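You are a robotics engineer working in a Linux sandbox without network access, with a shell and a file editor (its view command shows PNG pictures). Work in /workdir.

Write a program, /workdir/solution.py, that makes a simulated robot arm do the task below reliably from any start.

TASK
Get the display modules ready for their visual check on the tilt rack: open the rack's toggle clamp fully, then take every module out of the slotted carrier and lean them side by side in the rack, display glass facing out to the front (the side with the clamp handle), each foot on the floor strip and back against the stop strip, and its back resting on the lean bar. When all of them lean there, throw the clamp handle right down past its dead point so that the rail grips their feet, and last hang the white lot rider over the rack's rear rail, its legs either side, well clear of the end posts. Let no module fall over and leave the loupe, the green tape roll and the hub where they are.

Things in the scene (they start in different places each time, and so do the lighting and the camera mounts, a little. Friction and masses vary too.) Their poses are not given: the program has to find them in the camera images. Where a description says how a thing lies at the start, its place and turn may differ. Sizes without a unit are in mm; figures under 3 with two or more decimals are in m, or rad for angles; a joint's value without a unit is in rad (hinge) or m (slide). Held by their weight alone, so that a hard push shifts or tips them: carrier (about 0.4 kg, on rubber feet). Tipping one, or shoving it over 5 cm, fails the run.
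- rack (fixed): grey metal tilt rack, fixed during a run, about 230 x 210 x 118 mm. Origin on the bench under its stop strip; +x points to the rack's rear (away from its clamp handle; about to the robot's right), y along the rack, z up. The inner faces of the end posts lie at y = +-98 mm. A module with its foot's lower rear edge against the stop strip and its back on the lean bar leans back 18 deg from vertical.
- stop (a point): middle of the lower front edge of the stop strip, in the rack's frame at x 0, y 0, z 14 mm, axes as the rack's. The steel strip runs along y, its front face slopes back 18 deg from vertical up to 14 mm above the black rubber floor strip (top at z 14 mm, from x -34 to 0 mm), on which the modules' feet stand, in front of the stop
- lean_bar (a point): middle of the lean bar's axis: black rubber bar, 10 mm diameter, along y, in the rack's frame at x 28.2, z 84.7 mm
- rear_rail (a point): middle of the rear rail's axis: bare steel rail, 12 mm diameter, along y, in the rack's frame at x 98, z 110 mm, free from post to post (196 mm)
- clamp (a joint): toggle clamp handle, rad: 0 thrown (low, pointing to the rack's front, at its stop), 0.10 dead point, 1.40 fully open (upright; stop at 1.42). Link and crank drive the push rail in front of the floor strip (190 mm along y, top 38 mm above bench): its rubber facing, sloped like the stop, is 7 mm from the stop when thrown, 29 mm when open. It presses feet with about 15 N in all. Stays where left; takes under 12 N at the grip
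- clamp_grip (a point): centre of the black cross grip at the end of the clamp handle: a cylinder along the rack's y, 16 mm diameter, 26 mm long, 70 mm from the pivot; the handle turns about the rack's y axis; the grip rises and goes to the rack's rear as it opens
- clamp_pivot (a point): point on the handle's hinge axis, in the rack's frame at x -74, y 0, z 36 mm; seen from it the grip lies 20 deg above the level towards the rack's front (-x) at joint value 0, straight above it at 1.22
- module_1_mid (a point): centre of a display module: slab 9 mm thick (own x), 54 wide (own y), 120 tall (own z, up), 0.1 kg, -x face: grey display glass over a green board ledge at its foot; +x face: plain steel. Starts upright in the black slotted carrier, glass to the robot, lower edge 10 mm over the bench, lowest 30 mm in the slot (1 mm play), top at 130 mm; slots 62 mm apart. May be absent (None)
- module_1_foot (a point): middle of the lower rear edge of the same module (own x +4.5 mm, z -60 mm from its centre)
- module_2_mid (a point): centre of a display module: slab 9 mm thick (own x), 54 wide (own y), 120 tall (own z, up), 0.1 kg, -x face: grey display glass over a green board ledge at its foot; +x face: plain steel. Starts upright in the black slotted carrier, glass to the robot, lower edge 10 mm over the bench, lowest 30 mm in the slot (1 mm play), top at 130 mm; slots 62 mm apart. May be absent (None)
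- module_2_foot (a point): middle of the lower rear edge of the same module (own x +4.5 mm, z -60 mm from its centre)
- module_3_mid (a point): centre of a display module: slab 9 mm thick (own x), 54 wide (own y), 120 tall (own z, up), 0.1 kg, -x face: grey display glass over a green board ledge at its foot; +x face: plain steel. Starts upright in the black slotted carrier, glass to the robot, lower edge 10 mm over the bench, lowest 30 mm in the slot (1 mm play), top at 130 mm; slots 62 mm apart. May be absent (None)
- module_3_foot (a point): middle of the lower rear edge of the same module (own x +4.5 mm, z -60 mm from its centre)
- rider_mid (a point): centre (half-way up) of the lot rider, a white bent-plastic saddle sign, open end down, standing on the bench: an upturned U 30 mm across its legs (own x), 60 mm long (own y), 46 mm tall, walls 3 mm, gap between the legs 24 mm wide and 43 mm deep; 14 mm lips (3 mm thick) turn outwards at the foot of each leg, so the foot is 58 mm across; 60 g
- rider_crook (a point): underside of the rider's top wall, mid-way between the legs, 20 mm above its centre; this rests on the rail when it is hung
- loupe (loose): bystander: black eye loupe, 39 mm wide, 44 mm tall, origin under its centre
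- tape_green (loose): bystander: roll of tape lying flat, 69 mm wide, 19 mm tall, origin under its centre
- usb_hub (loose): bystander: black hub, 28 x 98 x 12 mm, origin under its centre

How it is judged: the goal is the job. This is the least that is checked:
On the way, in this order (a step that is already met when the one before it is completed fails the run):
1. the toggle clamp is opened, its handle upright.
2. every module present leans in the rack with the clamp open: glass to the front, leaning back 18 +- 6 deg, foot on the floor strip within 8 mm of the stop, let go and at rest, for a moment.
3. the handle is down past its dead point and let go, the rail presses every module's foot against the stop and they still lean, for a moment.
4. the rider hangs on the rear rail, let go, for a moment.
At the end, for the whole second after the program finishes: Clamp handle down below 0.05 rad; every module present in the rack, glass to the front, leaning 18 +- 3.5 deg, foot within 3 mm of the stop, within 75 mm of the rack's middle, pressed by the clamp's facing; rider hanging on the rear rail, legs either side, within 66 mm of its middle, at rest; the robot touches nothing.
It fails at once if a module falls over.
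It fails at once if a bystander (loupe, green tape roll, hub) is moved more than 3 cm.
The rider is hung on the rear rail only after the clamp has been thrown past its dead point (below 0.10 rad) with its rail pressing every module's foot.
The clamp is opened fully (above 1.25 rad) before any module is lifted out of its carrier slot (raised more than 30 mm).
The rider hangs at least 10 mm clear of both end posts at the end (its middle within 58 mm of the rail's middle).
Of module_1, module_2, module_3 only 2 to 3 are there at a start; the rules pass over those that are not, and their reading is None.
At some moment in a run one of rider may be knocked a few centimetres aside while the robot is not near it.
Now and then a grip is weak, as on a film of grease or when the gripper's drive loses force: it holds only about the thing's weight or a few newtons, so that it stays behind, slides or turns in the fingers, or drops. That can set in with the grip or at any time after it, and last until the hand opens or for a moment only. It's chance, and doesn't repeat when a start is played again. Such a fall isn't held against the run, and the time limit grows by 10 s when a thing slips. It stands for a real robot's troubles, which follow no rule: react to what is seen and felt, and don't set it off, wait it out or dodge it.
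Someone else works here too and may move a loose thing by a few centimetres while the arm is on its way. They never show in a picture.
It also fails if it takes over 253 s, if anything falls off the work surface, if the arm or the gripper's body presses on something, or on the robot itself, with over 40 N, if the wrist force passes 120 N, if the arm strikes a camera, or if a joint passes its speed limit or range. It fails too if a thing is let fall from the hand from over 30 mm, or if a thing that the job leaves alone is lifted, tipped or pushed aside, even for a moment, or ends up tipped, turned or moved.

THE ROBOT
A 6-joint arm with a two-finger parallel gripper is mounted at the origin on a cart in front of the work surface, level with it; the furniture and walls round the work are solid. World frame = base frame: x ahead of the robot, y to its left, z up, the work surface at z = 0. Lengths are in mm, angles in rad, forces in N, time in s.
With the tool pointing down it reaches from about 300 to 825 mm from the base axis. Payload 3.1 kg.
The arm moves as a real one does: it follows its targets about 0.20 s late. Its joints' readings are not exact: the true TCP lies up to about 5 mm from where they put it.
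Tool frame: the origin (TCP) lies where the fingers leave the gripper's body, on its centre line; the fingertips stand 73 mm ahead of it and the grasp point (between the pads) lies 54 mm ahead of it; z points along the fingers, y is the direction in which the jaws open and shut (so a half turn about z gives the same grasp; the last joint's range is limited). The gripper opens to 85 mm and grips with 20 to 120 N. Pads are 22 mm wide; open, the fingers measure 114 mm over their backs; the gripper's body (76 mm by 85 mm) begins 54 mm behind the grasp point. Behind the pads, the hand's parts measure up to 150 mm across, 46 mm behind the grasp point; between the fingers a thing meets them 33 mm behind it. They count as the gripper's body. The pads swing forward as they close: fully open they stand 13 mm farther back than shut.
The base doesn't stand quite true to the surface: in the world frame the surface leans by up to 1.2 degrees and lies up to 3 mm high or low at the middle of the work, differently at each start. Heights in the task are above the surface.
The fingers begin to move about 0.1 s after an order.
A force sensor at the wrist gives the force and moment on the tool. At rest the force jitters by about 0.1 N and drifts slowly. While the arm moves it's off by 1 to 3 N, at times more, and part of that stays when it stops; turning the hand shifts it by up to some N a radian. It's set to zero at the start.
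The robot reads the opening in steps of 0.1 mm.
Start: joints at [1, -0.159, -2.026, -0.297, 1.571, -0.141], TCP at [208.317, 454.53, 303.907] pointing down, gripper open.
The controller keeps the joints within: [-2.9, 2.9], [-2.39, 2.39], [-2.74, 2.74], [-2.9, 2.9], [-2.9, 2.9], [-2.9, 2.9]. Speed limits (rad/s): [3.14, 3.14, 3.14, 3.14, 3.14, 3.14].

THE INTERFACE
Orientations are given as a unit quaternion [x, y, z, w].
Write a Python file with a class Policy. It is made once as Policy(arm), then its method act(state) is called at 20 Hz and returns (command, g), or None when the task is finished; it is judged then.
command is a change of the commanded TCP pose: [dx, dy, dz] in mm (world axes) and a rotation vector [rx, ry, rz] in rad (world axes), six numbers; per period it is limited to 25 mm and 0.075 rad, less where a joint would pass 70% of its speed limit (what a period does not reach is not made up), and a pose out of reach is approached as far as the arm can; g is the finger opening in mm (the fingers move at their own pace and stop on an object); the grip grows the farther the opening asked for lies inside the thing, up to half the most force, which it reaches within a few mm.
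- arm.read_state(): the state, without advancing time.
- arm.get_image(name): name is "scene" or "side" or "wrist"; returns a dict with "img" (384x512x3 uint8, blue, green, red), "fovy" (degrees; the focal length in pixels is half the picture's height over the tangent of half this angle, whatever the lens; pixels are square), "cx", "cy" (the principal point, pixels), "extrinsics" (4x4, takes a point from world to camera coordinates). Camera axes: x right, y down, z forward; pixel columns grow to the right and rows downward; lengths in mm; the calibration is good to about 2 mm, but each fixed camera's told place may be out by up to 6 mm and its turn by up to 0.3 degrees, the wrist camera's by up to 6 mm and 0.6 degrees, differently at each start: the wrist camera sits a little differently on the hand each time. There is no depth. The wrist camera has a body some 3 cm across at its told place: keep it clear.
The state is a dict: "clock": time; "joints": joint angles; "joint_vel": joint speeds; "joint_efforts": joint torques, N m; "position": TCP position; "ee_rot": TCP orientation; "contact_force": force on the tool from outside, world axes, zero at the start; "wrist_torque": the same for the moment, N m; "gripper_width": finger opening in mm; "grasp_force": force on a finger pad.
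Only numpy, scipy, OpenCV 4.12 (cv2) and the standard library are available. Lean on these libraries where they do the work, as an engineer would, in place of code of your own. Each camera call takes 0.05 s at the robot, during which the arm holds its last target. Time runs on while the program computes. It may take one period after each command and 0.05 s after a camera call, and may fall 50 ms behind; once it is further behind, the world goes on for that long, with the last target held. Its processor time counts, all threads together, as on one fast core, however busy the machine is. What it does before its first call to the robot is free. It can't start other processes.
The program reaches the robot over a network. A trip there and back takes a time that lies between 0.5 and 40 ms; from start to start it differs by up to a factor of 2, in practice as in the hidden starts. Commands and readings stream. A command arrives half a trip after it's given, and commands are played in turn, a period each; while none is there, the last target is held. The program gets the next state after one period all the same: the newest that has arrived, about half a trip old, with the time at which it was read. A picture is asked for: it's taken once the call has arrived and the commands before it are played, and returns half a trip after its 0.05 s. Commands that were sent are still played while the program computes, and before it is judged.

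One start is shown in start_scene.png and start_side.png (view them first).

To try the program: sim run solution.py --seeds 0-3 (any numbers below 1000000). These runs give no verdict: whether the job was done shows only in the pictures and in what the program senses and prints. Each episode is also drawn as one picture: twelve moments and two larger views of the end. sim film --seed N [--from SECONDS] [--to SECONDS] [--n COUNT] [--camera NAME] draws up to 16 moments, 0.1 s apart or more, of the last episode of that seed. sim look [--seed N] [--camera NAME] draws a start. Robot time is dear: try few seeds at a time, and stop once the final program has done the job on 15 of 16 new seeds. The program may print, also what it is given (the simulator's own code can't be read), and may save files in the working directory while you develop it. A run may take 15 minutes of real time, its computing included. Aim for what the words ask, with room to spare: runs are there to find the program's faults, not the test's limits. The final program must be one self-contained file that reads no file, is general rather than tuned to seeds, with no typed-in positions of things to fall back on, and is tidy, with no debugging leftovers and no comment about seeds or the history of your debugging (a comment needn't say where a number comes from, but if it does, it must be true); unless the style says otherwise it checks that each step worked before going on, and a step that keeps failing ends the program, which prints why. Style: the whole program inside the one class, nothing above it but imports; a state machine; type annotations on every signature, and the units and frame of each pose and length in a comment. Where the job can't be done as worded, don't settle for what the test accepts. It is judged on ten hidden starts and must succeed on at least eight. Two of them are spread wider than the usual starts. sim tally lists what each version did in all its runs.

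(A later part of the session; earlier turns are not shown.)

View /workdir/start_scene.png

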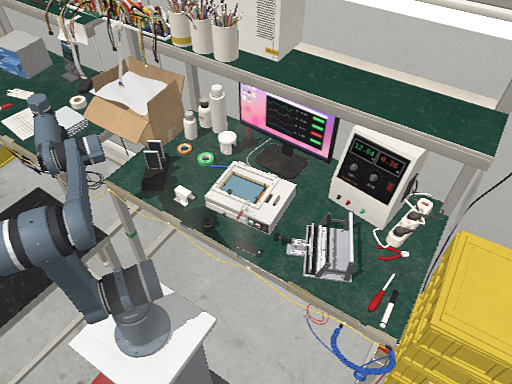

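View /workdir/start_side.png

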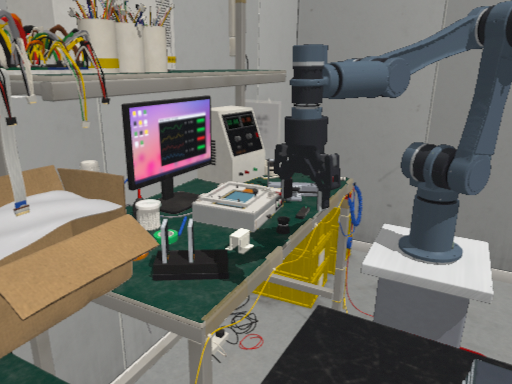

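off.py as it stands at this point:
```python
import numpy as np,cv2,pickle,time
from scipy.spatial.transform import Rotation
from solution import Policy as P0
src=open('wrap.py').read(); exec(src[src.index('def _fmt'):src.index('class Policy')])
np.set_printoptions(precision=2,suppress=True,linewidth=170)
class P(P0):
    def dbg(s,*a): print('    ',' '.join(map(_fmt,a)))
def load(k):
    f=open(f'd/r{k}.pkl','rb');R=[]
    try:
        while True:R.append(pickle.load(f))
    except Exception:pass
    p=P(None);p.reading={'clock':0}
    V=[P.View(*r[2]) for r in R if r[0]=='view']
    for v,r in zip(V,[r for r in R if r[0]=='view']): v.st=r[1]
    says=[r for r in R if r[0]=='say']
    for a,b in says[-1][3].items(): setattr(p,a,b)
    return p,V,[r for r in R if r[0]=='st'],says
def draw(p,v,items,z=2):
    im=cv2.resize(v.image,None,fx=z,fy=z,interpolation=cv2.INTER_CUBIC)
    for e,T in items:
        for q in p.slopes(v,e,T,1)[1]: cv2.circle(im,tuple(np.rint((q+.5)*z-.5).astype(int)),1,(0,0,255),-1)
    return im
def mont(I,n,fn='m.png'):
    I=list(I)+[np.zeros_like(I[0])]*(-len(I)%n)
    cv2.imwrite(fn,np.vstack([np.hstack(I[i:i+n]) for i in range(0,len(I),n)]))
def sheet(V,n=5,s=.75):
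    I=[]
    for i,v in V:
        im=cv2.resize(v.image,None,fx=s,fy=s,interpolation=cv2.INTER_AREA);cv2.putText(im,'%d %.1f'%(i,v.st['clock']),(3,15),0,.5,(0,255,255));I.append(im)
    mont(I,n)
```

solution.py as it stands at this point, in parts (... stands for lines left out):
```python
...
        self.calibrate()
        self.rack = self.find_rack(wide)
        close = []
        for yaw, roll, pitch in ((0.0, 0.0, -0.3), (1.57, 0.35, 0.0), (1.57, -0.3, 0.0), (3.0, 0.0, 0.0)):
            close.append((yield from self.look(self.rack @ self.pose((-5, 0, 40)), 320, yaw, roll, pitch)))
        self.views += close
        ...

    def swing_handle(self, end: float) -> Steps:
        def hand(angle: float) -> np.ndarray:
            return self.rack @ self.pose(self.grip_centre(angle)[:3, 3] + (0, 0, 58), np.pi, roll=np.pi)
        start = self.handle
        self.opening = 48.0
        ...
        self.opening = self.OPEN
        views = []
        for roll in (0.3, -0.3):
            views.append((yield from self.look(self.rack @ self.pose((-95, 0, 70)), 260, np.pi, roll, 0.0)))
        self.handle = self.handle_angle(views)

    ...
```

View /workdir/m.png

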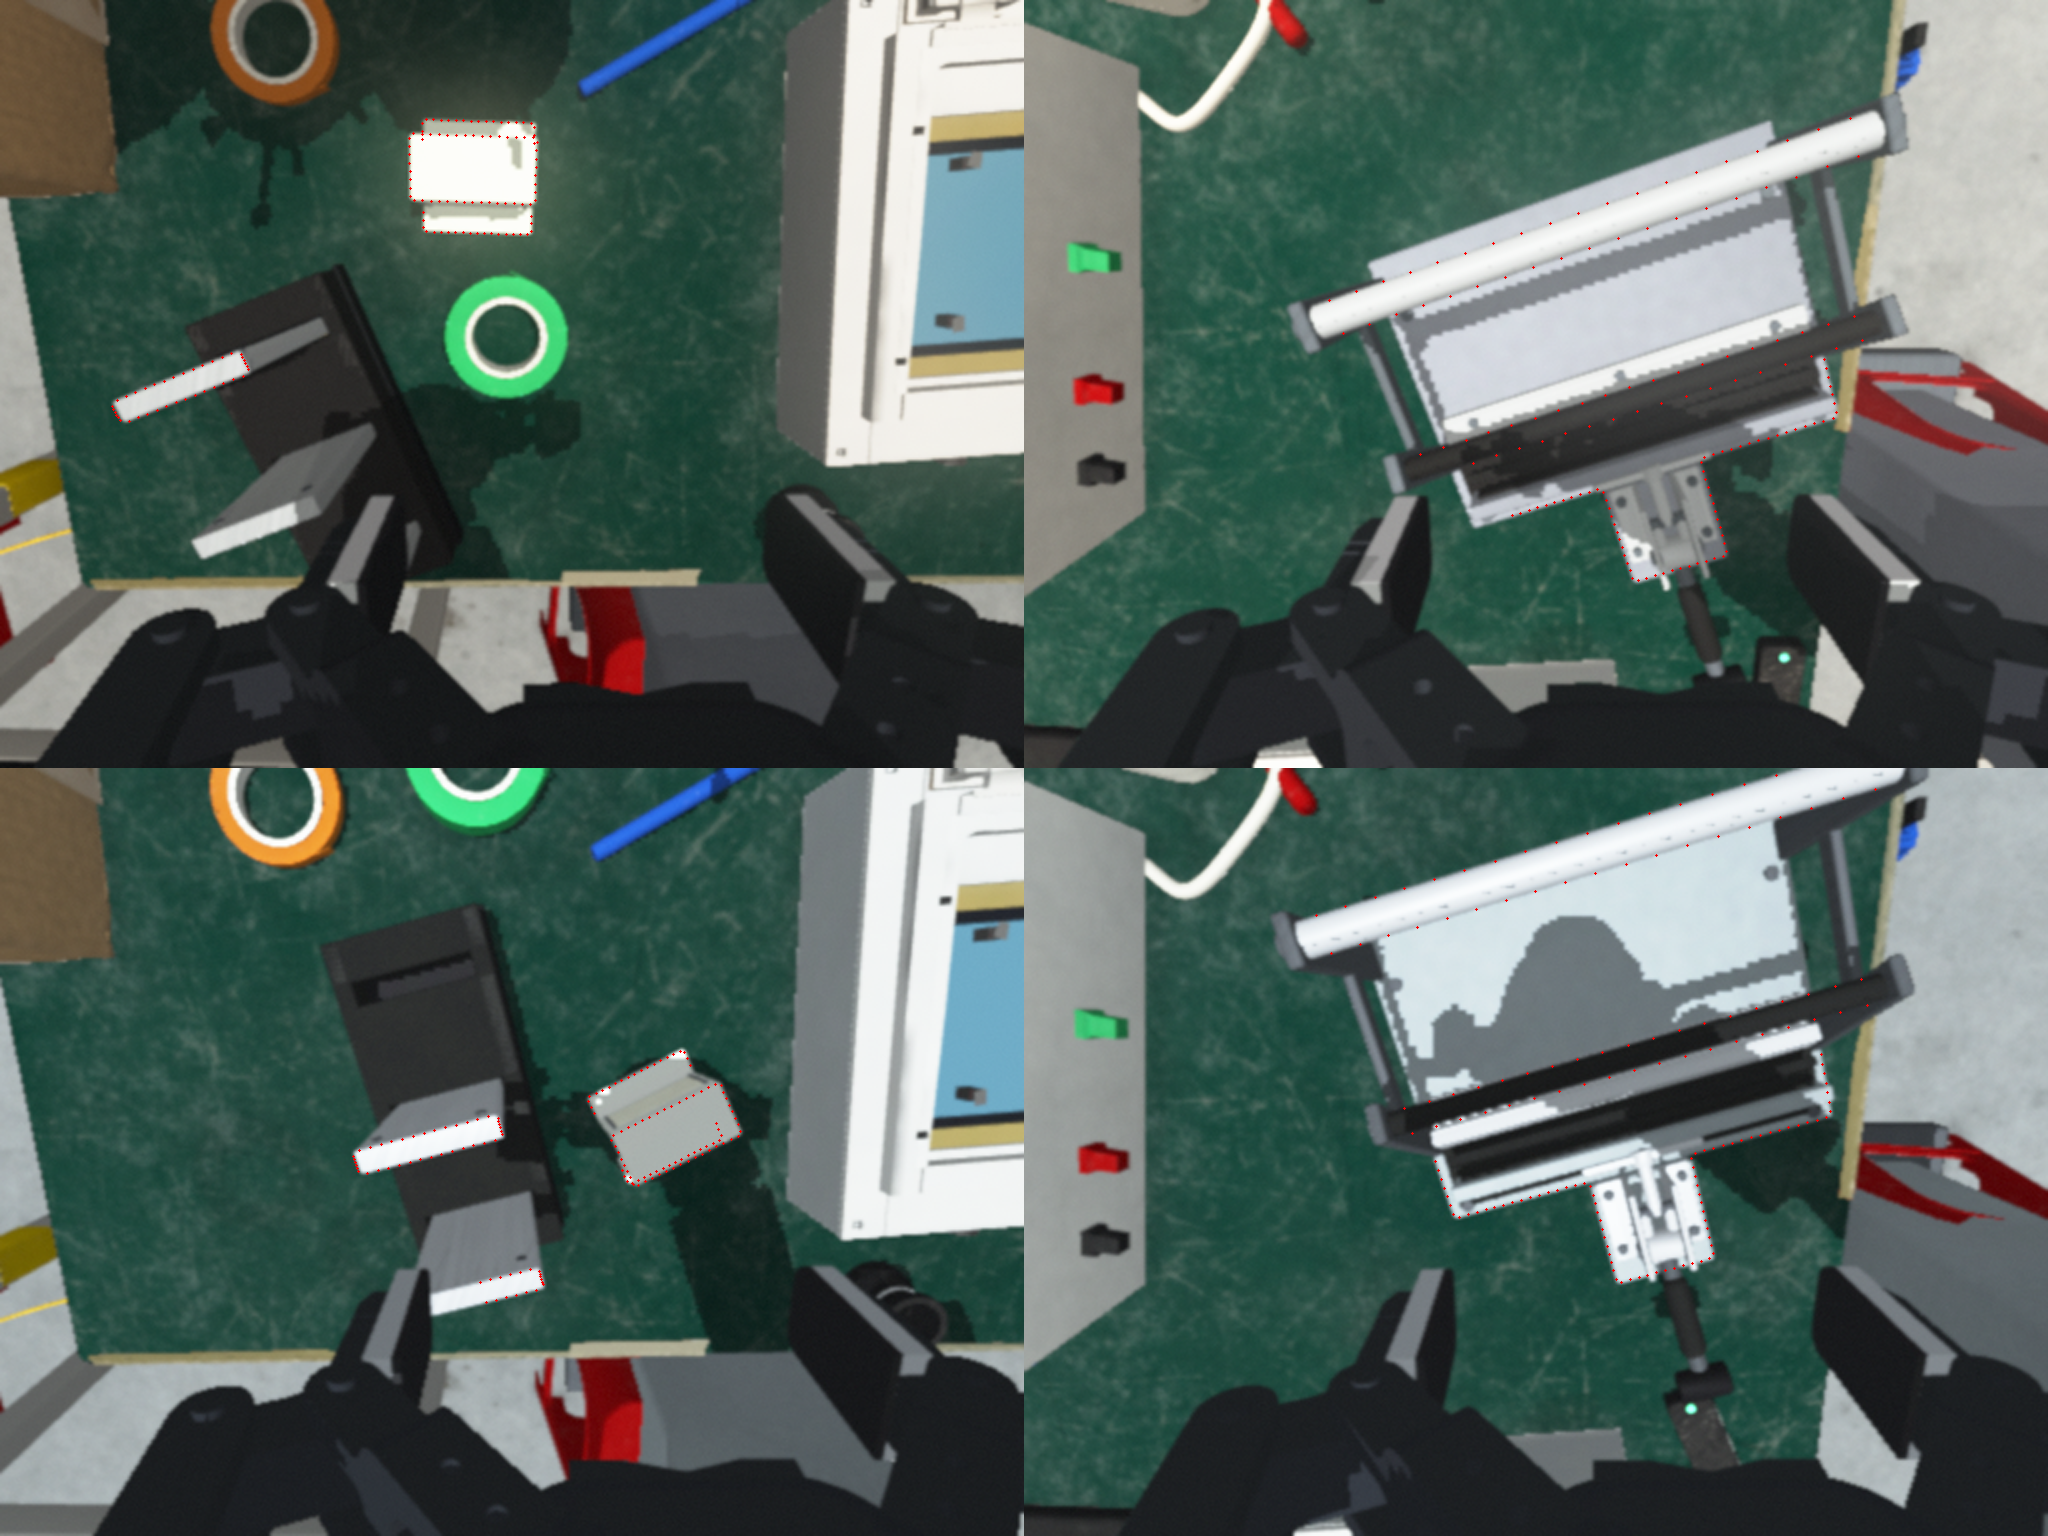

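```bash
cd /workdir; python3 - <<'E'
s=open('solution.py').read()
s=s.replace("(3.0, 0.0, 0.0))","(2.5, 0.0, 0.0))").replace("+ (0, 0, 58), np.pi, roll","+ (0, 0, 58), roll").replace("260, np.pi, roll","260, 0.0, roll")
open('solution.py','w').write(s)
E
cat > go.sh <<'E'
cat solution.py wrap.py > dev.py; sim run dev.py --seeds $1
E
sh go.sh 1
```

```text
seed 1: ran (190.44 s, 1.2 s of it while the program computed)
  peaks (forces smoothed over 0.04 s; joint_speed as a share of its limit): {'wrist_N': 44.88, 'joint_speed': 0.82}; upsets: ['rider knocked at 35.9 s']
  printed:
    log 0
    [   0.0 s] survey
         9.9 calib [ 4.216 -0.447  0.34  -0.     0.003  0.003 11.189  0.022 -0.001] 139 0.21
         9.9 search [0.615 0.215 0.208]
         9.9 racks (0.84 0.25 0.23)
         17.4 calib [ 3.707 -1.57   2.075 -0.001  0.003  0.002  9.458  0.024  0.   ] 240 0.26
         17.4 rack <[ 491.1 -295.1   -0.8] [-71.6   0.    0. ]> 0.78
         17.4 handle 0.02 0.59
         17.4 search [0.726 0.556 0.414 0.383 0.373 0.356 0.356 0.339 0.331 0.306]
         17.4 modules (<[533.3 412.4 130. ] [21.  0.  0.]> 1.00) (<[475.8 390.3 130. ] [21.3  0.   0. ]> 1.00) (<[418.2 368.3 130. ] [21.3  0.   0. ]> 0.88) (<[438.1 249.6 130. ] [-0.  0.  0.]> 0.70) (<[ 766.8 -301.9  130. ] [-8.9  0.   0. ]> 0.53) (<[ 659.8 -374.4  130. ] [-43.5   0.    0. ]> 0.25) (<[ 464.  -327.4  130. ] [-64.1   0.    0. ]> 0.38) (<[ 483.5 -254.6  130. ] [-71.2   0.    0. ]> 0.36) (<[671.6 140.  130. ] [2.5 0.  0. ]> 0.33) (<[399.1 331.  130. ] [0.3 0.  0. ]> 0.46)
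         17.4 search [0.634 0.391 0.353 0.307 0.295]
         17.4 riders (<[619.4 306.6   0. ] [-1.9  0.   0. ]> 0.90) (<[ 466.9 -227.5    0. ] [17.5  0.   0. ]> 0.46) (<[ 472.4 -249.9    0. ] [10.2  0.   0. ]> 0.37) (<[493.    8.5   0. ] [4. 0. 0.]> 0.26) (<[528.4 289.5   0. ] [30.9  0.   0. ]> 0.28)
    [  17.4 s] open clamp
         25.1 grip 0.00 24.18 58.60 [-9.283  5.482  3.788]
         30.1 grip 48.00 47.97 0.00 [-6.622  4.09  -0.475]
         33.5 handle 1.20 0.58
    [  33.5 s] the handle only got to 1.20 rad; trying again
    [  33.5 s] open clamp
         37.8 grip 0.00 24.31 58.66 [-8.224  4.348  2.862]
         40.3 grip 48.00 47.97 0.00 [-6.581  4.195 -0.305]
         43.6 handle 1.35 0.38
    [  43.6 s] pick module
         49.1 module <[417.7 368.2 130. ] [21.3  0.   0. ]> 1.00
         53.1 grip 0.00 7.93 61.07 [2.167 2.65  0.745]
    [  56.2 s] lean module
         67.0 floor False [-8.908 -0.156 -6.776]
         69.6 stop False [ 0.851 -0.092 -6.226]
         70.4 grip 30.00 30.03 0.00 [-2.864 -1.907 -1.634]
         73.5 leaning <[-2.7  2.   4.3] [0.2 0.  0. ]> 0.47
    [  73.5 s] pick module
         78.2 module <[474.  389.7 130. ] [21.4  0.   0. ]> 1.00
         82.1 grip 0.00 8.06 61.37 [2.404 2.545 0.673]
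    [  85.2 s] lean module
         94.9 floor True [-6.096  0.262  1.337]
         96.4 stop True [-4.955  0.871  0.909]
         97.2 grip 30.00 30.03 0.00 [-2.627 -2.094 -1.77 ]
         100.4 leaning <[ 2.1  0.2 -1.4] [0.1 0.  0. ]> 0.66
    [ 100.4 s] pick module
         105.3 module <[529.3 410.9 130. ] [21.4  0.   0. ]> 0.96
         109.2 grip 0.00 8.06 61.06 [2.434 2.619 0.432]
    [ 112.3 s] lean module
         122.2 floor True [-6.282  0.225  0.89 ]
         123.7 stop True [-5.034  0.762  0.43 ]
         124.5 grip 30.00 30.03 0.09 [-2.267 -2.248 -1.53 ]
         127.7 leaning <[ 2.3  0.7 -1.6] [-0.1  0.   0. ]> 0.80
    [ 127.7 s] throw clamp
         133.2 grip 0.00 24.31 58.79 [-7.089  4.588  2.264]
         138.2 grip 48.00 47.97 0.00 [-6.378  4.154 -0.381]
         141.9 handle 0.43 0.65
    [ 141.9 s] the handle only got down to 0.43 rad; trying again
    [ 141.9 s] throw clamp
         146.2 grip 0.00 24.31 58.47 [-14.18    7.931   6.26 ]
         149.2 grip 48.00 47.97 0.00 [-6.55   4.039 -0.245]
         152.9 handle 0.08 0.64
    [ 152.9 s] the handle only got down to 0.08 rad; trying again
    [ 152.9 s] throw clamp
         157.5 grip 0.00 24.31 58.70 [-12.673   7.262   1.97 ]
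         159.7 grip 48.00 47.97 0.00 [-6.423  3.973 -0.2  ]
         163.4 handle -0.03 0.63
    [ 163.4 s] pick rider
         168.6 search [0.596 0.256 0.233 0.193 0.17 ]
         168.6 riders (<[594.1 271.5   0. ] [174.6   0.    0. ]> 0.75) (<[540.5 290.    0. ] [64.1  0.   0. ]> 0.22) (<[681.5 406.4   0. ] [111.8   0.    0. ]> 0.19) (<[665.1 113.8   0. ] [94.2  0.   0. ]> 0.48) (<[660.8 374.1   0. ] [42.2  0.   0. ]> 0.08)
         174.0 grip 0.00 28.86 62.57 [ 1.616  0.714 -0.205]
    [ 176.7 s] hang rider
         185.2 rail True [ 0.065  0.674 -0.117]
         185.6 grip 46.00 46.02 0.00 [-3.001 -0.853 -0.488]
    [ 189.0 s] done
seed 1 drawn, picture: /workdir/pics/film_4_1.png
1 run
```

View /workdir/pics/film_4_1.png

```bash
cd /workdir; python3 -c "
from off import *
p,V,S,_=load(0)
sheet(list(enumerate(V))[5:],7,.58)
def tr(a,b,k=3):
  for _,st,g,o in S[::k]:
    if a<st['clock']<b:
      Ri=np.linalg.inv(p.bench@p.rack);m=(Ri@np.r_[st['position'],1])[:3];print('%.2f'%st['clock'],(Ri@g)[:3,3],m-(Ri@g)[:3,3],Ri[:3,:3]@st['contact_force'],Ri[:3,:3]@st['wrist_torque'],'%.1f %.1f'%(st['gripper_width'],st['grasp_force']))
tr(23.5,30.2,4);print();tr(132,138.4,4);print();tr(64,70.5,4);print();tr(92.5,97.2,2)
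"
```

View /workdir/m.png

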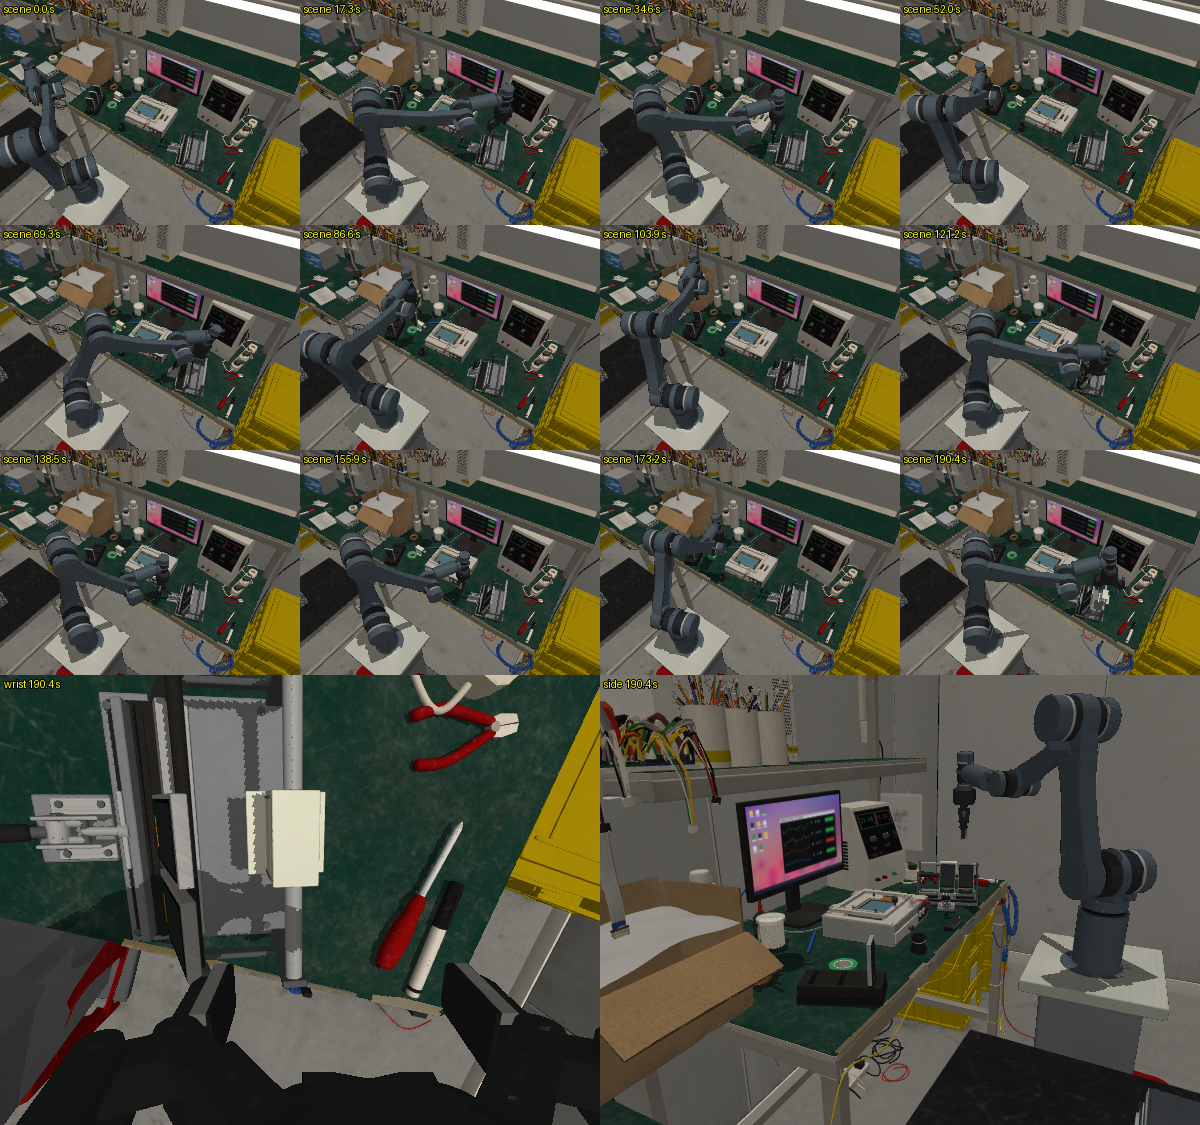

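```text
23.70 [-139.29   -0.    119.54] [ 0.6  -0.62  9.67] [-6.09 -4.8  -0.76] [-0.01 -0.01 -0.1 ] 48.0 0.0
23.90 [-139.29   -0.    119.25] [ 0.55 -0.66  2.08] [-5.92 -5.   -0.51] [-0.   -0.01 -0.11] 48.0 0.0
24.10 [-139.29   -0.    119.25] [ 0.63 -0.58  0.01] [-5.9  -5.07 -0.56] [-0.01 -0.02 -0.12] 48.0 0.0
24.30 [-139.29   -0.    119.25] [ 0.62 -0.56 -0.3 ] [-5.89 -4.87 -0.39] [ 0.01  0.01 -0.11] 48.0 0.0
24.50 [-139.29   -0.    119.25] [ 0.61 -0.57 -0.35] [-6.   -4.89 -0.57] [-0.   -0.01 -0.12] 48.0 0.0
24.70 [-139.29   -0.    119.25] [ 0.61 -0.57 -0.35] [-6.03 -4.91 -0.49] [-0.01 -0.   -0.11] 48.0 0.0
24.90 [-139.29   -0.    119.25] [ 0.6  -0.56 -0.34] [-5.99 -4.9  -0.67] [ 0.   -0.01 -0.1 ] 32.2 0.0
25.10 [-139.29   -0.    119.25] [ 0.6  -0.48 -0.19] [-8.17 -7.11  3.86] [-0.43  0.39 -0.14] 24.2 58.6
25.30 [-139.07   -0.    119.81] [ 0.3  -0.43 -0.74] [-7.08 -6.39  2.78] [-0.27  0.2  -0.16] 24.2 58.6
25.50 [-138.39    0.    121.46] [-0.42 -0.4  -2.36] [-6.27 -6.13  2.15] [-0.18  0.06 -0.16] 24.2 58.6
25.70 [-137.19   -0.    124.12] [-1.52 -0.61 -4.93] [-0.95  0.03 -2.13] [ 0.88 -0.89 -0.07] 24.2 58.8
25.90 [-135.37   -0.    127.67] [-2.87 -0.69 -6.81] [ 8.11  5.8  -9.58] [ 2.03 -2.42 -0.05] 24.2 59.2
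26.10 [-132.83   -0.    131.93] [-4.49 -0.6  -8.77] [ 13.26   7.3  -15.44] [ 2.34 -3.11 -0.05] 24.2 59.5
26.30 [-129.49   -0.    136.67] [ -6.67  -0.7  -10.86] [ 10.82   9.41 -17.5 ] [ 2.3  -2.56 -0.2 ] 24.0 59.6
26.50 [-125.29   -0.    141.64] [ -9.53  -0.62 -12.76] [  6.36   5.25 -16.91] [ 1.75 -1.75 -0.21] 24.0 59.6
26.70 [-120.24   -0.    146.56] [-12.33  -0.54 -14.08] [ -3.05   1.04 -11.71] [ 0.91 -0.08 -0.07] 24.0 59.7
26.90 [-114.41   -0.    151.16] [-14.46  -0.15 -13.72] [-12.4   -8.51  -6.  ] [-0.3   1.69 -0.36] 24.0 59.6
27.10 [-107.97   -0.    155.2 ] [-12.26  -0.23  -9.97] [ -2.45  -5.97 -10.29] [ 0.29 -0.25 -0.38] 23.9 59.2
27.30 [-101.13   -0.    158.53] [-9.58 -0.65 -7.1 ] [  5.63   5.45 -21.28] [ 1.68 -2.04  0.5 ] 23.5 59.7
27.50 [-94.15  -0.   161.04] [-11.25  -0.56  -6.08] [  1.34   2.98 -23.46] [ 1.35 -1.2   0.55] 23.3 59.8
27.70 [-87.3   -0.   162.72] [-10.71  -0.94  -3.73] [  4.38   6.54 -27.7 ] [ 1.78 -1.91  0.12] 22.2 59.8
27.90 [-80.86  -0.   163.66] [-11.44  -0.52  -2.43] [ -4.22  -2.65 -17.76] [ 0.09 -0.16  0.17] 22.2 59.3
28.10 [-75.07  -0.   163.99] [-9.02 -0.3  -0.11] [ -7.81  -6.2  -10.96] [-0.3   0.44 -0.57] 21.7 59.0
28.30 [-70.11  -0.   163.89] [-6.02 -0.45  1.33] [-9.2  -8.78 -5.27] [-0.66  0.79 -0.47] 20.8 58.7
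28.50 [-66.14  -0.   163.56] [-4.54 -0.25  1.96] [-9.66 -8.87 -2.07] [-0.72  0.9  -0.43] 20.4 58.6
28.70 [-63.25  -0.   163.17] [-2.98 -0.2   2.31] [-9.56 -9.07 -2.22] [-0.65  0.86 -0.41] 20.1 58.6
28.90 [-61.49  -0.   162.87] [-1.39 -0.18  2.37] [-9.54 -8.98 -1.31] [-0.66  0.84 -0.39] 19.9 58.6
29.10 [-60.9   -0.   162.76] [ 0.18 -0.1   2.12] [-9.27 -8.77  2.16] [-0.64  0.79 -0.37] 19.6 58.4
29.30 [-60.9   -0.   162.76] [ 1.12 -0.06  1.81] [-8.84 -9.94  5.69] [-0.82  0.73 -0.37] 19.4 58.3
29.50 [-60.9   -0.   162.76] [ 1.31 -0.04  1.71] [-8.8  -9.76  5.61] [-0.78  0.7  -0.36] 19.4 58.3
29.70 [-60.9   -0.   162.76] [ 1.33 -0.04  1.69] [-8.79 -9.72  5.53] [-0.78  0.72 -0.37] 19.2 58.3
29.90 [-60.9   -0.   162.76] [0.92 0.36 1.11] [-5.77 -4.88 -0.23] [-0.02 -0.02 -0.12] 35.1 0.0
30.10 [-60.9   -0.   162.76] [0.62 0.27 0.64] [-6.1  -4.99 -0.78] [-0.01 -0.01 -0.11] 48.0 0.0

132.19 [-65.05  -0.   163.42] [-0.43  0.36 -0.05] [-5.81 -4.98 -0.25] [-0.   -0.02 -0.11] 48.0 0.0
132.39 [-65.05  -0.   163.42] [-0.43  0.38 -0.34] [-5.96 -4.89 -0.23] [-0.01 -0.   -0.11] 48.0 0.0
132.59 [-65.05  -0.   163.42] [-0.43  0.37 -0.39] [-5.9  -4.97 -0.29] [-0.01 -0.01 -0.11] 48.0 0.0
132.79 [-65.05  -0.   163.42] [-0.43  0.37 -0.38] [-5.91 -4.99 -0.21] [-0.   -0.02 -0.11] 48.0 0.0
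132.99 [-65.05  -0.   163.42] [-0.12  0.05 -0.41] [-5.94 -5.02 -0.39] [-0.01  0.   -0.12] 32.2 0.0
133.19 [-65.05  -0.   163.42] [ 0.38 -0.33 -0.17] [-6.56 -5.33  2.11] [-0.09  0.17 -0.13] 24.3 58.7
133.39 [-65.64  -0.   163.5 ] [ 1.   -0.35 -0.25] [-6.55 -5.27  2.4 ] [-0.09  0.17 -0.12] 24.3 58.8
133.59 [-67.42  -0.   163.69] [ 2.78 -0.36 -0.46] [-6.58 -5.16  2.36] [-0.09  0.16 -0.12] 24.3 58.8
133.79 [-70.34  -0.   163.9 ] [ 5.12 -0.51 -0.63] [-4.06 -2.56  5.56] [ 0.37 -0.34 -0.12] 24.3 59.1
133.99 [-74.34  -0.   164.  ] [ 6.79 -0.63 -0.43] [-1.66  0.77  3.22] [ 1.02 -1.01 -0.15] 24.3 58.9
134.19 [-79.29  -0.   163.8 ] [ 8.58 -0.71  0.04] [1.86 2.59 0.2 ] [ 1.39 -1.9  -0.13] 24.3 58.7
134.39 [-85.06  -0.   163.12] [ 9.67 -0.66  0.8 ] [-0.12  1.07  2.15] [ 1.14 -1.42 -0.76] 24.2 59.1
134.59 [-91.42  -0.   161.8 ] [10.83 -0.75  1.87] [-0.76  1.92  3.06] [ 1.31 -1.22 -0.78] 24.2 58.6
134.79 [-98.13  -0.   159.71] [11.45 -0.68  3.18] [-2.3  -0.91  5.71] [ 0.83 -0.97 -0.67] 24.2 58.4
134.99 [-104.91   -0.    156.8 ] [12.85 -0.93  5.14] [ 0.05 -0.18  6.77] [ 1.02 -1.34  0.33] 24.0 59.1
135.19 [-111.49   -0.    153.11] [13.02 -0.78  7.12] [-1.07 -0.18  9.19] [ 1.01 -1.33 -0.36] 23.9 58.3
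135.39 [-117.62   -0.    148.75] [12.51 -0.59  8.65] [-4.33 -2.92 13.1 ] [ 0.69 -0.88 -0.42] 23.9 58.6
135.59 [-123.09   -0.    143.9 ] [11.22 -0.42  9.63] [-8.84 -7.91 17.46] [-0.01  0.04 -0.6 ] 23.8 57.7
135.79 [-127.77   -0.    138.82] [ 9.16 -0.44 10.41] [-11.64 -13.59  20.91] [-2.11  0.46  0.16] 23.5 57.5
135.99 [-131.61   -0.    133.77] [ 8.72 -0.48 11.76] [-14.7  -13.75  21.09] [-0.88  1.06 -0.55] 23.1 57.5
136.19 [-134.6    -0.    129.03] [ 4.21 -0.11  9.44] [-20.8  -22.05  23.75] [-3.45  1.97 -0.21] 22.8 57.6
136.39 [-136.83   -0.    124.86] [1.93 0.16 8.67] [-28.81 -28.24  29.89] [-4.29  3.05 -0.82] 22.8 60.2
136.59 [-138.39   -0.    121.46] [ 6.07 -0.93  8.62] [-1.39 -0.84  6.09] [-0.19 -1.33  0.65] 22.9 102.3
136.79 [-139.38   -0.    119.  ] [ 4.37 -0.58  7.84] [-11.6  -12.88  19.22] [-2.31  0.04  0.42] 22.9 105.3
136.99 [-139.9   -0.   117.6] [ 3.04 -1.43  4.24] [ 1.74 10.39 -6.46] [ 0.86 -1.24 -0.05] 22.9 83.2
137.19 [-140.01   -0.    117.28] [ 2.67 -1.26  2.45] [ 1.77  5.81 -3.98] [ 0.5  -1.28 -0.02] 22.5 58.2
137.39 [-140.01   -0.    117.28] [ 2.22 -1.21  1.71] [ 1.05  4.79 -2.75] [ 0.33 -1.14 -0.02] 22.5 58.1
137.59 [-140.01   -0.    117.28] [ 2.16 -1.2   1.59] [ 0.88  4.6  -2.67] [ 0.31 -1.13 -0.02] 22.5 58.2
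137.79 [-140.01   -0.    117.28] [ 2.15 -1.2   1.56] [ 0.99  4.54 -2.65] [ 0.29 -1.12 -0.02] 22.5 58.2
137.99 [-140.01   -0.    117.28] [ 0.56 -1.19  0.19] [-5.67 -4.89 -0.3 ] [-0.02 -0.02 -0.11] 45.6 0.0
138.19 [-140.01   -0.    117.73] [ 0.01 -0.96 -0.98] [-6.08 -4.73 -0.45] [-0.01 -0.   -0.1 ] 48.0 0.0
138.39 [-140.01   -0.    128.21] [ -0.16  -0.77 -11.56] [-5.98 -4.89 -0.32] [-0.01 -0.   -0.12] 48.0 0.0

64.12 [ 37.16  62.   178.23] [ 0.19 -0.06  0.13] [ 0.95 -3.22 -1.49] [-0.   -0.24 -0.02] 0.0 0.0
64.32 [ 37.16  62.   178.23] [ 0.13 -0.07 -0.12] [ 1.08 -3.32 -1.4 ] [-0.01 -0.24 -0.02] 0.0 0.0
64.52 [ 36.82  62.   177.08] [ 0.44 -0.08  0.92] [ 1.09 -3.23 -1.4 ] [-0.02 -0.24 -0.04] 0.0 0.0
64.72 [ 36.48  62.   175.93] [ 0.53 -0.09  1.26] [ 0.94 -3.11 -1.38] [-0.02 -0.23 -0.02] 0.0 0.0
64.92 [ 36.14  62.   174.77] [ 0.55 -0.11  1.3 ] [ 1.08 -3.15 -1.33] [-0.02 -0.24 -0.02] 0.0 0.0
65.12 [ 35.79  62.   173.62] [ 0.56 -0.11  1.31] [ 1.03 -3.11 -1.53] [-0.02 -0.23 -0.03] 0.0 0.0
65.32 [ 35.45  62.   172.47] [ 0.56 -0.12  1.32] [ 0.97 -3.05 -1.55] [-0.01 -0.24 -0.02] 0.0 0.0
65.52 [ 35.11  62.   171.32] [ 0.52 -0.06  1.33] [ 0.89 -3.25 -1.62] [-0.01 -0.24 -0.02] 0.0 0.0
65.72 [ 34.77  62.   170.17] [ 0.53 -0.06  1.34] [ 0.93 -3.11 -1.55] [-0.02 -0.24 -0.03] 0.0 0.0
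65.92 [ 34.42  62.   169.02] [ 0.53 -0.06  1.33] [ 1.11 -3.29 -1.57] [-0.01 -0.23 -0.03] 0.0 0.0
66.12 [ 34.08  62.   167.87] [ 0.54 -0.08  1.34] [ 1.11 -3.45 -1.52] [-0.01 -0.24 -0.03] 0.0 0.0
66.32 [ 33.74  62.   166.72] [ 0.54 -0.08  1.33] [ 1.03 -3.16 -1.33] [-0.02 -0.23 -0.02] 0.0 0.0
66.52 [ 33.4   62.   165.57] [ 0.55 -0.1   1.33] [ 1.15 -3.16 -1.39] [-0.03 -0.22 -0.02] 0.0 0.0
66.72 [ 33.17  62.   164.81] [ 0.44 -0.1   0.95] [ 0.96 -3.29 -1.49] [-0.02 -0.22 -0.02] 0.0 0.0
66.92 [ 33.17  62.   164.81] [ 0.16 -0.12 -0.01] [ 1.14 -3.39 -1.6 ] [-0.02 -0.22 -0.02] 0.0 0.0
67.12 [ 33.17  62.   165.51] [ 0.11 -0.11 -0.88] [ 1.01 -3.41 -1.54] [-0.01 -0.23 -0.03] 0.0 0.0
67.32 [ 33.17  62.   165.51] [ 0.1  -0.1  -0.87] [ 1.   -3.39 -1.46] [-0.01 -0.23 -0.01] 0.0 0.0
67.52 [ 33.17  62.   165.51] [ 0.1  -0.1  -0.88] [ 1.04 -3.24 -1.5 ] [-0.01 -0.23 -0.02] 0.0 0.0
67.72 [ 34.07  62.   165.51] [-0.8  -0.11 -0.87] [ 0.98 -3.32 -1.46] [-0.01 -0.24 -0.02] 0.0 0.0
67.92 [ 35.27  62.   165.51] [-2.   -0.1  -0.87] [ 1.03 -3.26 -1.39] [-0.01 -0.24 -0.02] 0.0 0.0
68.12 [ 36.47  62.   165.51] [-3.37 -0.2  -1.64] [ 1.04 -3.24 -1.68] [-0.01 -0.23 -0.02] 0.0 0.0
68.32 [ 37.67  62.   165.51] [-3.05  0.83 -0.63] [ 0.93 -3.18 -1.74] [-0.01 -0.23 -0.02] 0.0 0.0
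68.52 [ 38.87  62.   165.51] [-2.51  0.73 -0.38] [ 0.92 -3.09 -1.53] [-0.01 -0.24 -0.02] 0.0 0.0
68.72 [ 40.07  62.   165.51] [-1.9   0.24 -0.29] [ 1.26 -3.25 -1.52] [-0.   -0.24 -0.01] 0.0 0.0
68.92 [ 41.27  62.   165.51] [-1.68  0.08 -0.24] [ 0.98 -3.29 -1.55] [-0.03 -0.22 -0.02] 0.0 0.0
69.12 [ 42.47  62.   165.51] [-1.67  0.09 -0.2 ] [ 0.91 -3.13 -1.75] [-0.02 -0.23 -0.03] 0.0 0.0
69.32 [ 43.17  62.   165.51] [-1.08 -0.04 -0.23] [ 0.93 -3.34 -1.57] [-0.   -0.23 -0.03] 0.0 0.0
69.52 [ 43.17  62.   165.51] [-0.16 -0.09 -0.25] [ 0.8  -3.32 -1.61] [-0.02 -0.23 -0.02] 0.0 0.0
69.72 [ 43.17  62.   165.51] [ 0.03 -0.08 -0.23] [ 0.88 -3.3  -1.57] [-0.02 -0.23 -0.02] 0.0 0.0
69.92 [ 43.17  62.   165.51] [ 0.07 -0.08 -0.23] [ 0.91 -3.3  -1.57] [-0.01 -0.24 -0.02] 0.0 0.0
70.12 [ 43.17  62.   165.51] [ 0.08 -0.09 -0.23] [ 0.94 -3.32 -1.56] [-0.02 -0.23 -0.01] 15.9 0.0
70.32 [ 43.17  62.   165.51] [ 0.07 -0.09 -0.24] [ 0.86 -3.33 -1.68] [-0.02 -0.23 -0.01] 30.0 0.0

92.57 [ 40.12  -0.   188.16] [ 5.36 -1.19 14.06] [ 1.3  -3.36 -2.58] [-0.   -0.31 -0.02] 8.1 61.0
92.67 [ 38.88  -0.   184.01] [ 4.54 -0.71 12.74] [ 1.49 -3.61 -3.08] [-0.01 -0.31 -0.03] 8.1 61.0
92.77 [ 37.95   0.   180.86] [ 3.67 -0.4  10.74] [ 1.07 -3.05 -3.09] [-0.01 -0.32 -0.02] 8.1 61.0
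92.87 [ 37.36  -0.   178.89] [ 2.71 -0.22  8.13] [ 1.   -2.91 -2.9 ] [-0.01 -0.31 -0.02] 8.1 61.0
92.97 [ 37.16  -0.   178.23] [ 1.69 -0.12  5.07] [ 0.8  -3.09 -2.8 ] [-0.01 -0.32 -0.02] 8.1 61.0
93.07 [ 37.16  -0.   178.23] [ 0.84 -0.08  2.38] [ 0.96 -3.14 -2.91] [-0.01 -0.32 -0.02] 8.1 61.0
93.17 [ 37.16  -0.   178.23] [ 0.37 -0.07  0.85] [ 1.19 -3.01 -3.05] [-0.01 -0.33 -0.02] 8.1 61.0
93.27 [ 37.16  -0.   178.23] [ 0.21 -0.05  0.27] [ 1.02 -3.11 -2.84] [-0.01 -0.31 -0.03] 8.1 61.0
93.37 [ 37.16  -0.   178.23] [ 0.15 -0.05  0.03] [ 0.91 -3.16 -2.93] [-0.02 -0.31 -0.01] 8.1 61.0
93.47 [ 37.16  -0.   178.23] [ 0.12 -0.06 -0.08] [ 1.08 -3.15 -2.83] [-0.01 -0.33 -0.03] 8.1 61.0
93.57 [ 37.08   0.   177.94] [ 0.18 -0.07  0.14] [ 1.05 -3.16 -2.87] [-0.01 -0.32 -0.02] 8.1 61.0
93.67 [ 36.91   0.   177.36] [ 0.34 -0.07  0.67] [ 1.02 -3.22 -2.76] [-0.   -0.32 -0.02] 8.1 61.0
93.77 [ 36.73   0.   176.79] [ 0.48 -0.07  1.1 ] [ 0.96 -3.14 -2.78] [-0.01 -0.31 -0.03] 8.1 61.0
93.87 [ 36.56   0.   176.21] [ 0.5  -0.08  1.23] [ 0.86 -3.17 -2.64] [ 0.01 -0.31 -0.03] 8.1 61.0
93.97 [ 36.39   0.   175.64] [ 0.52 -0.08  1.28] [ 1.13 -3.32 -2.72] [-0.02 -0.32 -0.02] 8.1 61.0
94.07 [ 36.22   0.   175.06] [ 0.53 -0.09  1.31] [ 1.19 -3.25 -2.74] [-0.02 -0.33 -0.03] 8.1 61.0
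94.17 [ 36.05   0.   174.49] [ 0.53 -0.09  1.32] [ 1.15 -3.18 -2.58] [-0.01 -0.33 -0.02] 8.1 61.0
94.27 [ 35.88  -0.   173.91] [ 0.53 -0.1   1.31] [ 1.03 -3.23 -2.78] [-0.02 -0.32 -0.02] 8.1 61.0
94.37 [ 35.71   0.   173.34] [ 0.54 -0.1   1.32] [ 1.14 -3.25 -2.69] [-0.02 -0.32 -0.03] 8.1 61.0
94.47 [ 35.54   0.   172.76] [ 0.54 -0.11  1.32] [ 1.04 -3.31 -2.59] [-0.01 -0.31 -0.02] 8.1 61.0
94.57 [ 35.37   0.   172.19] [ 0.54 -0.1   1.33] [ 1.27 -3.59 -2.83] [-0.06 -0.35 -0.01] 8.1 61.0
94.67 [ 35.19   0.   171.61] [ 0.58 -0.01  1.49] [ 0.74 -3.52 -1.57] [-0.07 -0.17  0.  ] 8.1 61.1
94.77 [ 35.02   0.   171.04] [0.78 0.03 1.97] [ 0.42 -4.16  0.75] [-0.25  0.08  0.04] 8.1 61.5
94.87 [ 35.6   -0.   173.09] [ 0.25  0.05 -0.18] [ 0.25 -4.84  3.61] [-0.44  0.4   0.1 ] 8.1 61.9
94.97 [ 35.6   -0.   173.58] [ 0.29  0.07 -0.76] [-0.27 -5.61  6.42] [-0.6   0.7   0.15] 8.1 62.2
95.07 [ 35.6   -0.   173.69] [ 0.29  0.08 -0.87] [-0.15 -5.56  6.38] [-0.62  0.7   0.17] 8.1 62.2
95.17 [ 35.6   -0.   173.69] [ 0.3   0.08 -0.86] [-0.2  -5.52  6.32] [-0.61  0.71  0.18] 8.1 62.2
95.27 [ 35.6   -0.   173.69] [ 0.29  0.08 -0.87] [-0.24 -5.59  6.38] [-0.62  0.7   0.16] 8.1 62.2
95.37 [ 35.6   -0.   173.69] [ 0.29  0.07 -0.86] [-0.27 -5.67  6.38] [-0.62  0.7   0.16] 8.1 62.2
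95.47 [ 35.6   -0.   173.69] [ 0.29  0.08 -0.87] [-0.21 -5.66  6.33] [-0.61  0.71  0.16] 8.1 62.2
95.57 [ 36.2    0.   173.69] [-0.31  0.07 -0.87] [-0.22 -5.59  6.23] [-0.61  0.7   0.16] 8.1 62.2
95.67 [ 36.8   -0.   173.69] [-0.92  0.08 -0.86] [-0.2  -5.47  6.33] [-0.62  0.71  0.17] 8.1 62.2
95.77 [ 37.4   -0.   173.69] [-1.51  0.08 -0.86] [-0.2  -5.7   6.29] [-0.62  0.71  0.17] 8.1 62.2
95.87 [ 38.     0.   173.69] [-2.1   0.07 -0.86] [-0.21 -5.66  6.23] [-0.63  0.71  0.17] 8.1 62.2
95.97 [ 38.6   -0.   173.69] [-2.62  0.11 -0.94] [-0.09 -5.81  8.5 ] [-0.66  0.87  0.18] 8.1 62.5
96.07 [ 39.2   -0.   173.69] [-2.97  0.25 -1.  ] [-0.8  -6.45  8.61] [-0.79  1.06  0.22] 8.1 62.5
96.17 [ 39.8   -0.   173.69] [-3.3   0.41 -1.07] [-1.65 -7.18  9.25] [-0.97  1.36  0.29] 8.1 62.5
96.27 [ 40.4    0.   173.69] [-3.6   0.58 -1.14] [-2.49 -7.89 10.  ] [-1.16  1.64  0.34] 8.1 62.6
96.37 [ 41.     0.   173.69] [-3.92  0.75 -1.23] [-3.31 -8.69 10.92] [-1.33  1.93  0.4 ] 8.1 62.7
96.47 [ 37.23  -0.   173.69] [ 0.23  1.   -1.24] [-3.28 -8.01 10.57] [-1.19  1.86  0.36] 8.1 62.9
96.57 [ 37.23  -0.   173.69] [ 0.38  1.12 -1.24] [-3.29 -7.77 10.69] [-1.16  1.89  0.35] 8.1 62.9
96.67 [ 37.23  -0.   173.69] [ 0.37  1.12 -1.24] [-3.31 -7.82 10.55] [-1.16  1.88  0.36] 8.1 62.9
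96.77 [ 37.23  -0.   173.69] [ 0.37  1.12 -1.24] [-3.26 -7.87 10.53] [-1.15  1.87  0.36] 8.1 62.9
96.87 [ 37.23  -0.   173.69] [ 0.4   1.18 -1.28] [ 0.14 -3.45  0.29] [-0.03 -0.08 -0.01] 9.4 1.0
96.97 [ 37.23  -0.   173.69] [-0.24  0.82 -2.61] [ 0.88 -3.83 -1.9 ] [-0.01 -0.26 -0.01] 23.8 0.1
97.07 [ 37.23  -0.   173.69] [-0.28  0.79 -2.78] [ 1.09 -3.32 -1.98] [-0.02 -0.26 -0.02] 30.0 0.0
97.17 [ 37.23  -0.   173.69] [-0.24  0.86 -2.6 ] [ 1.05 -3.16 -1.53] [-0.01 -0.23 -0.03] 30.0 0.0
```

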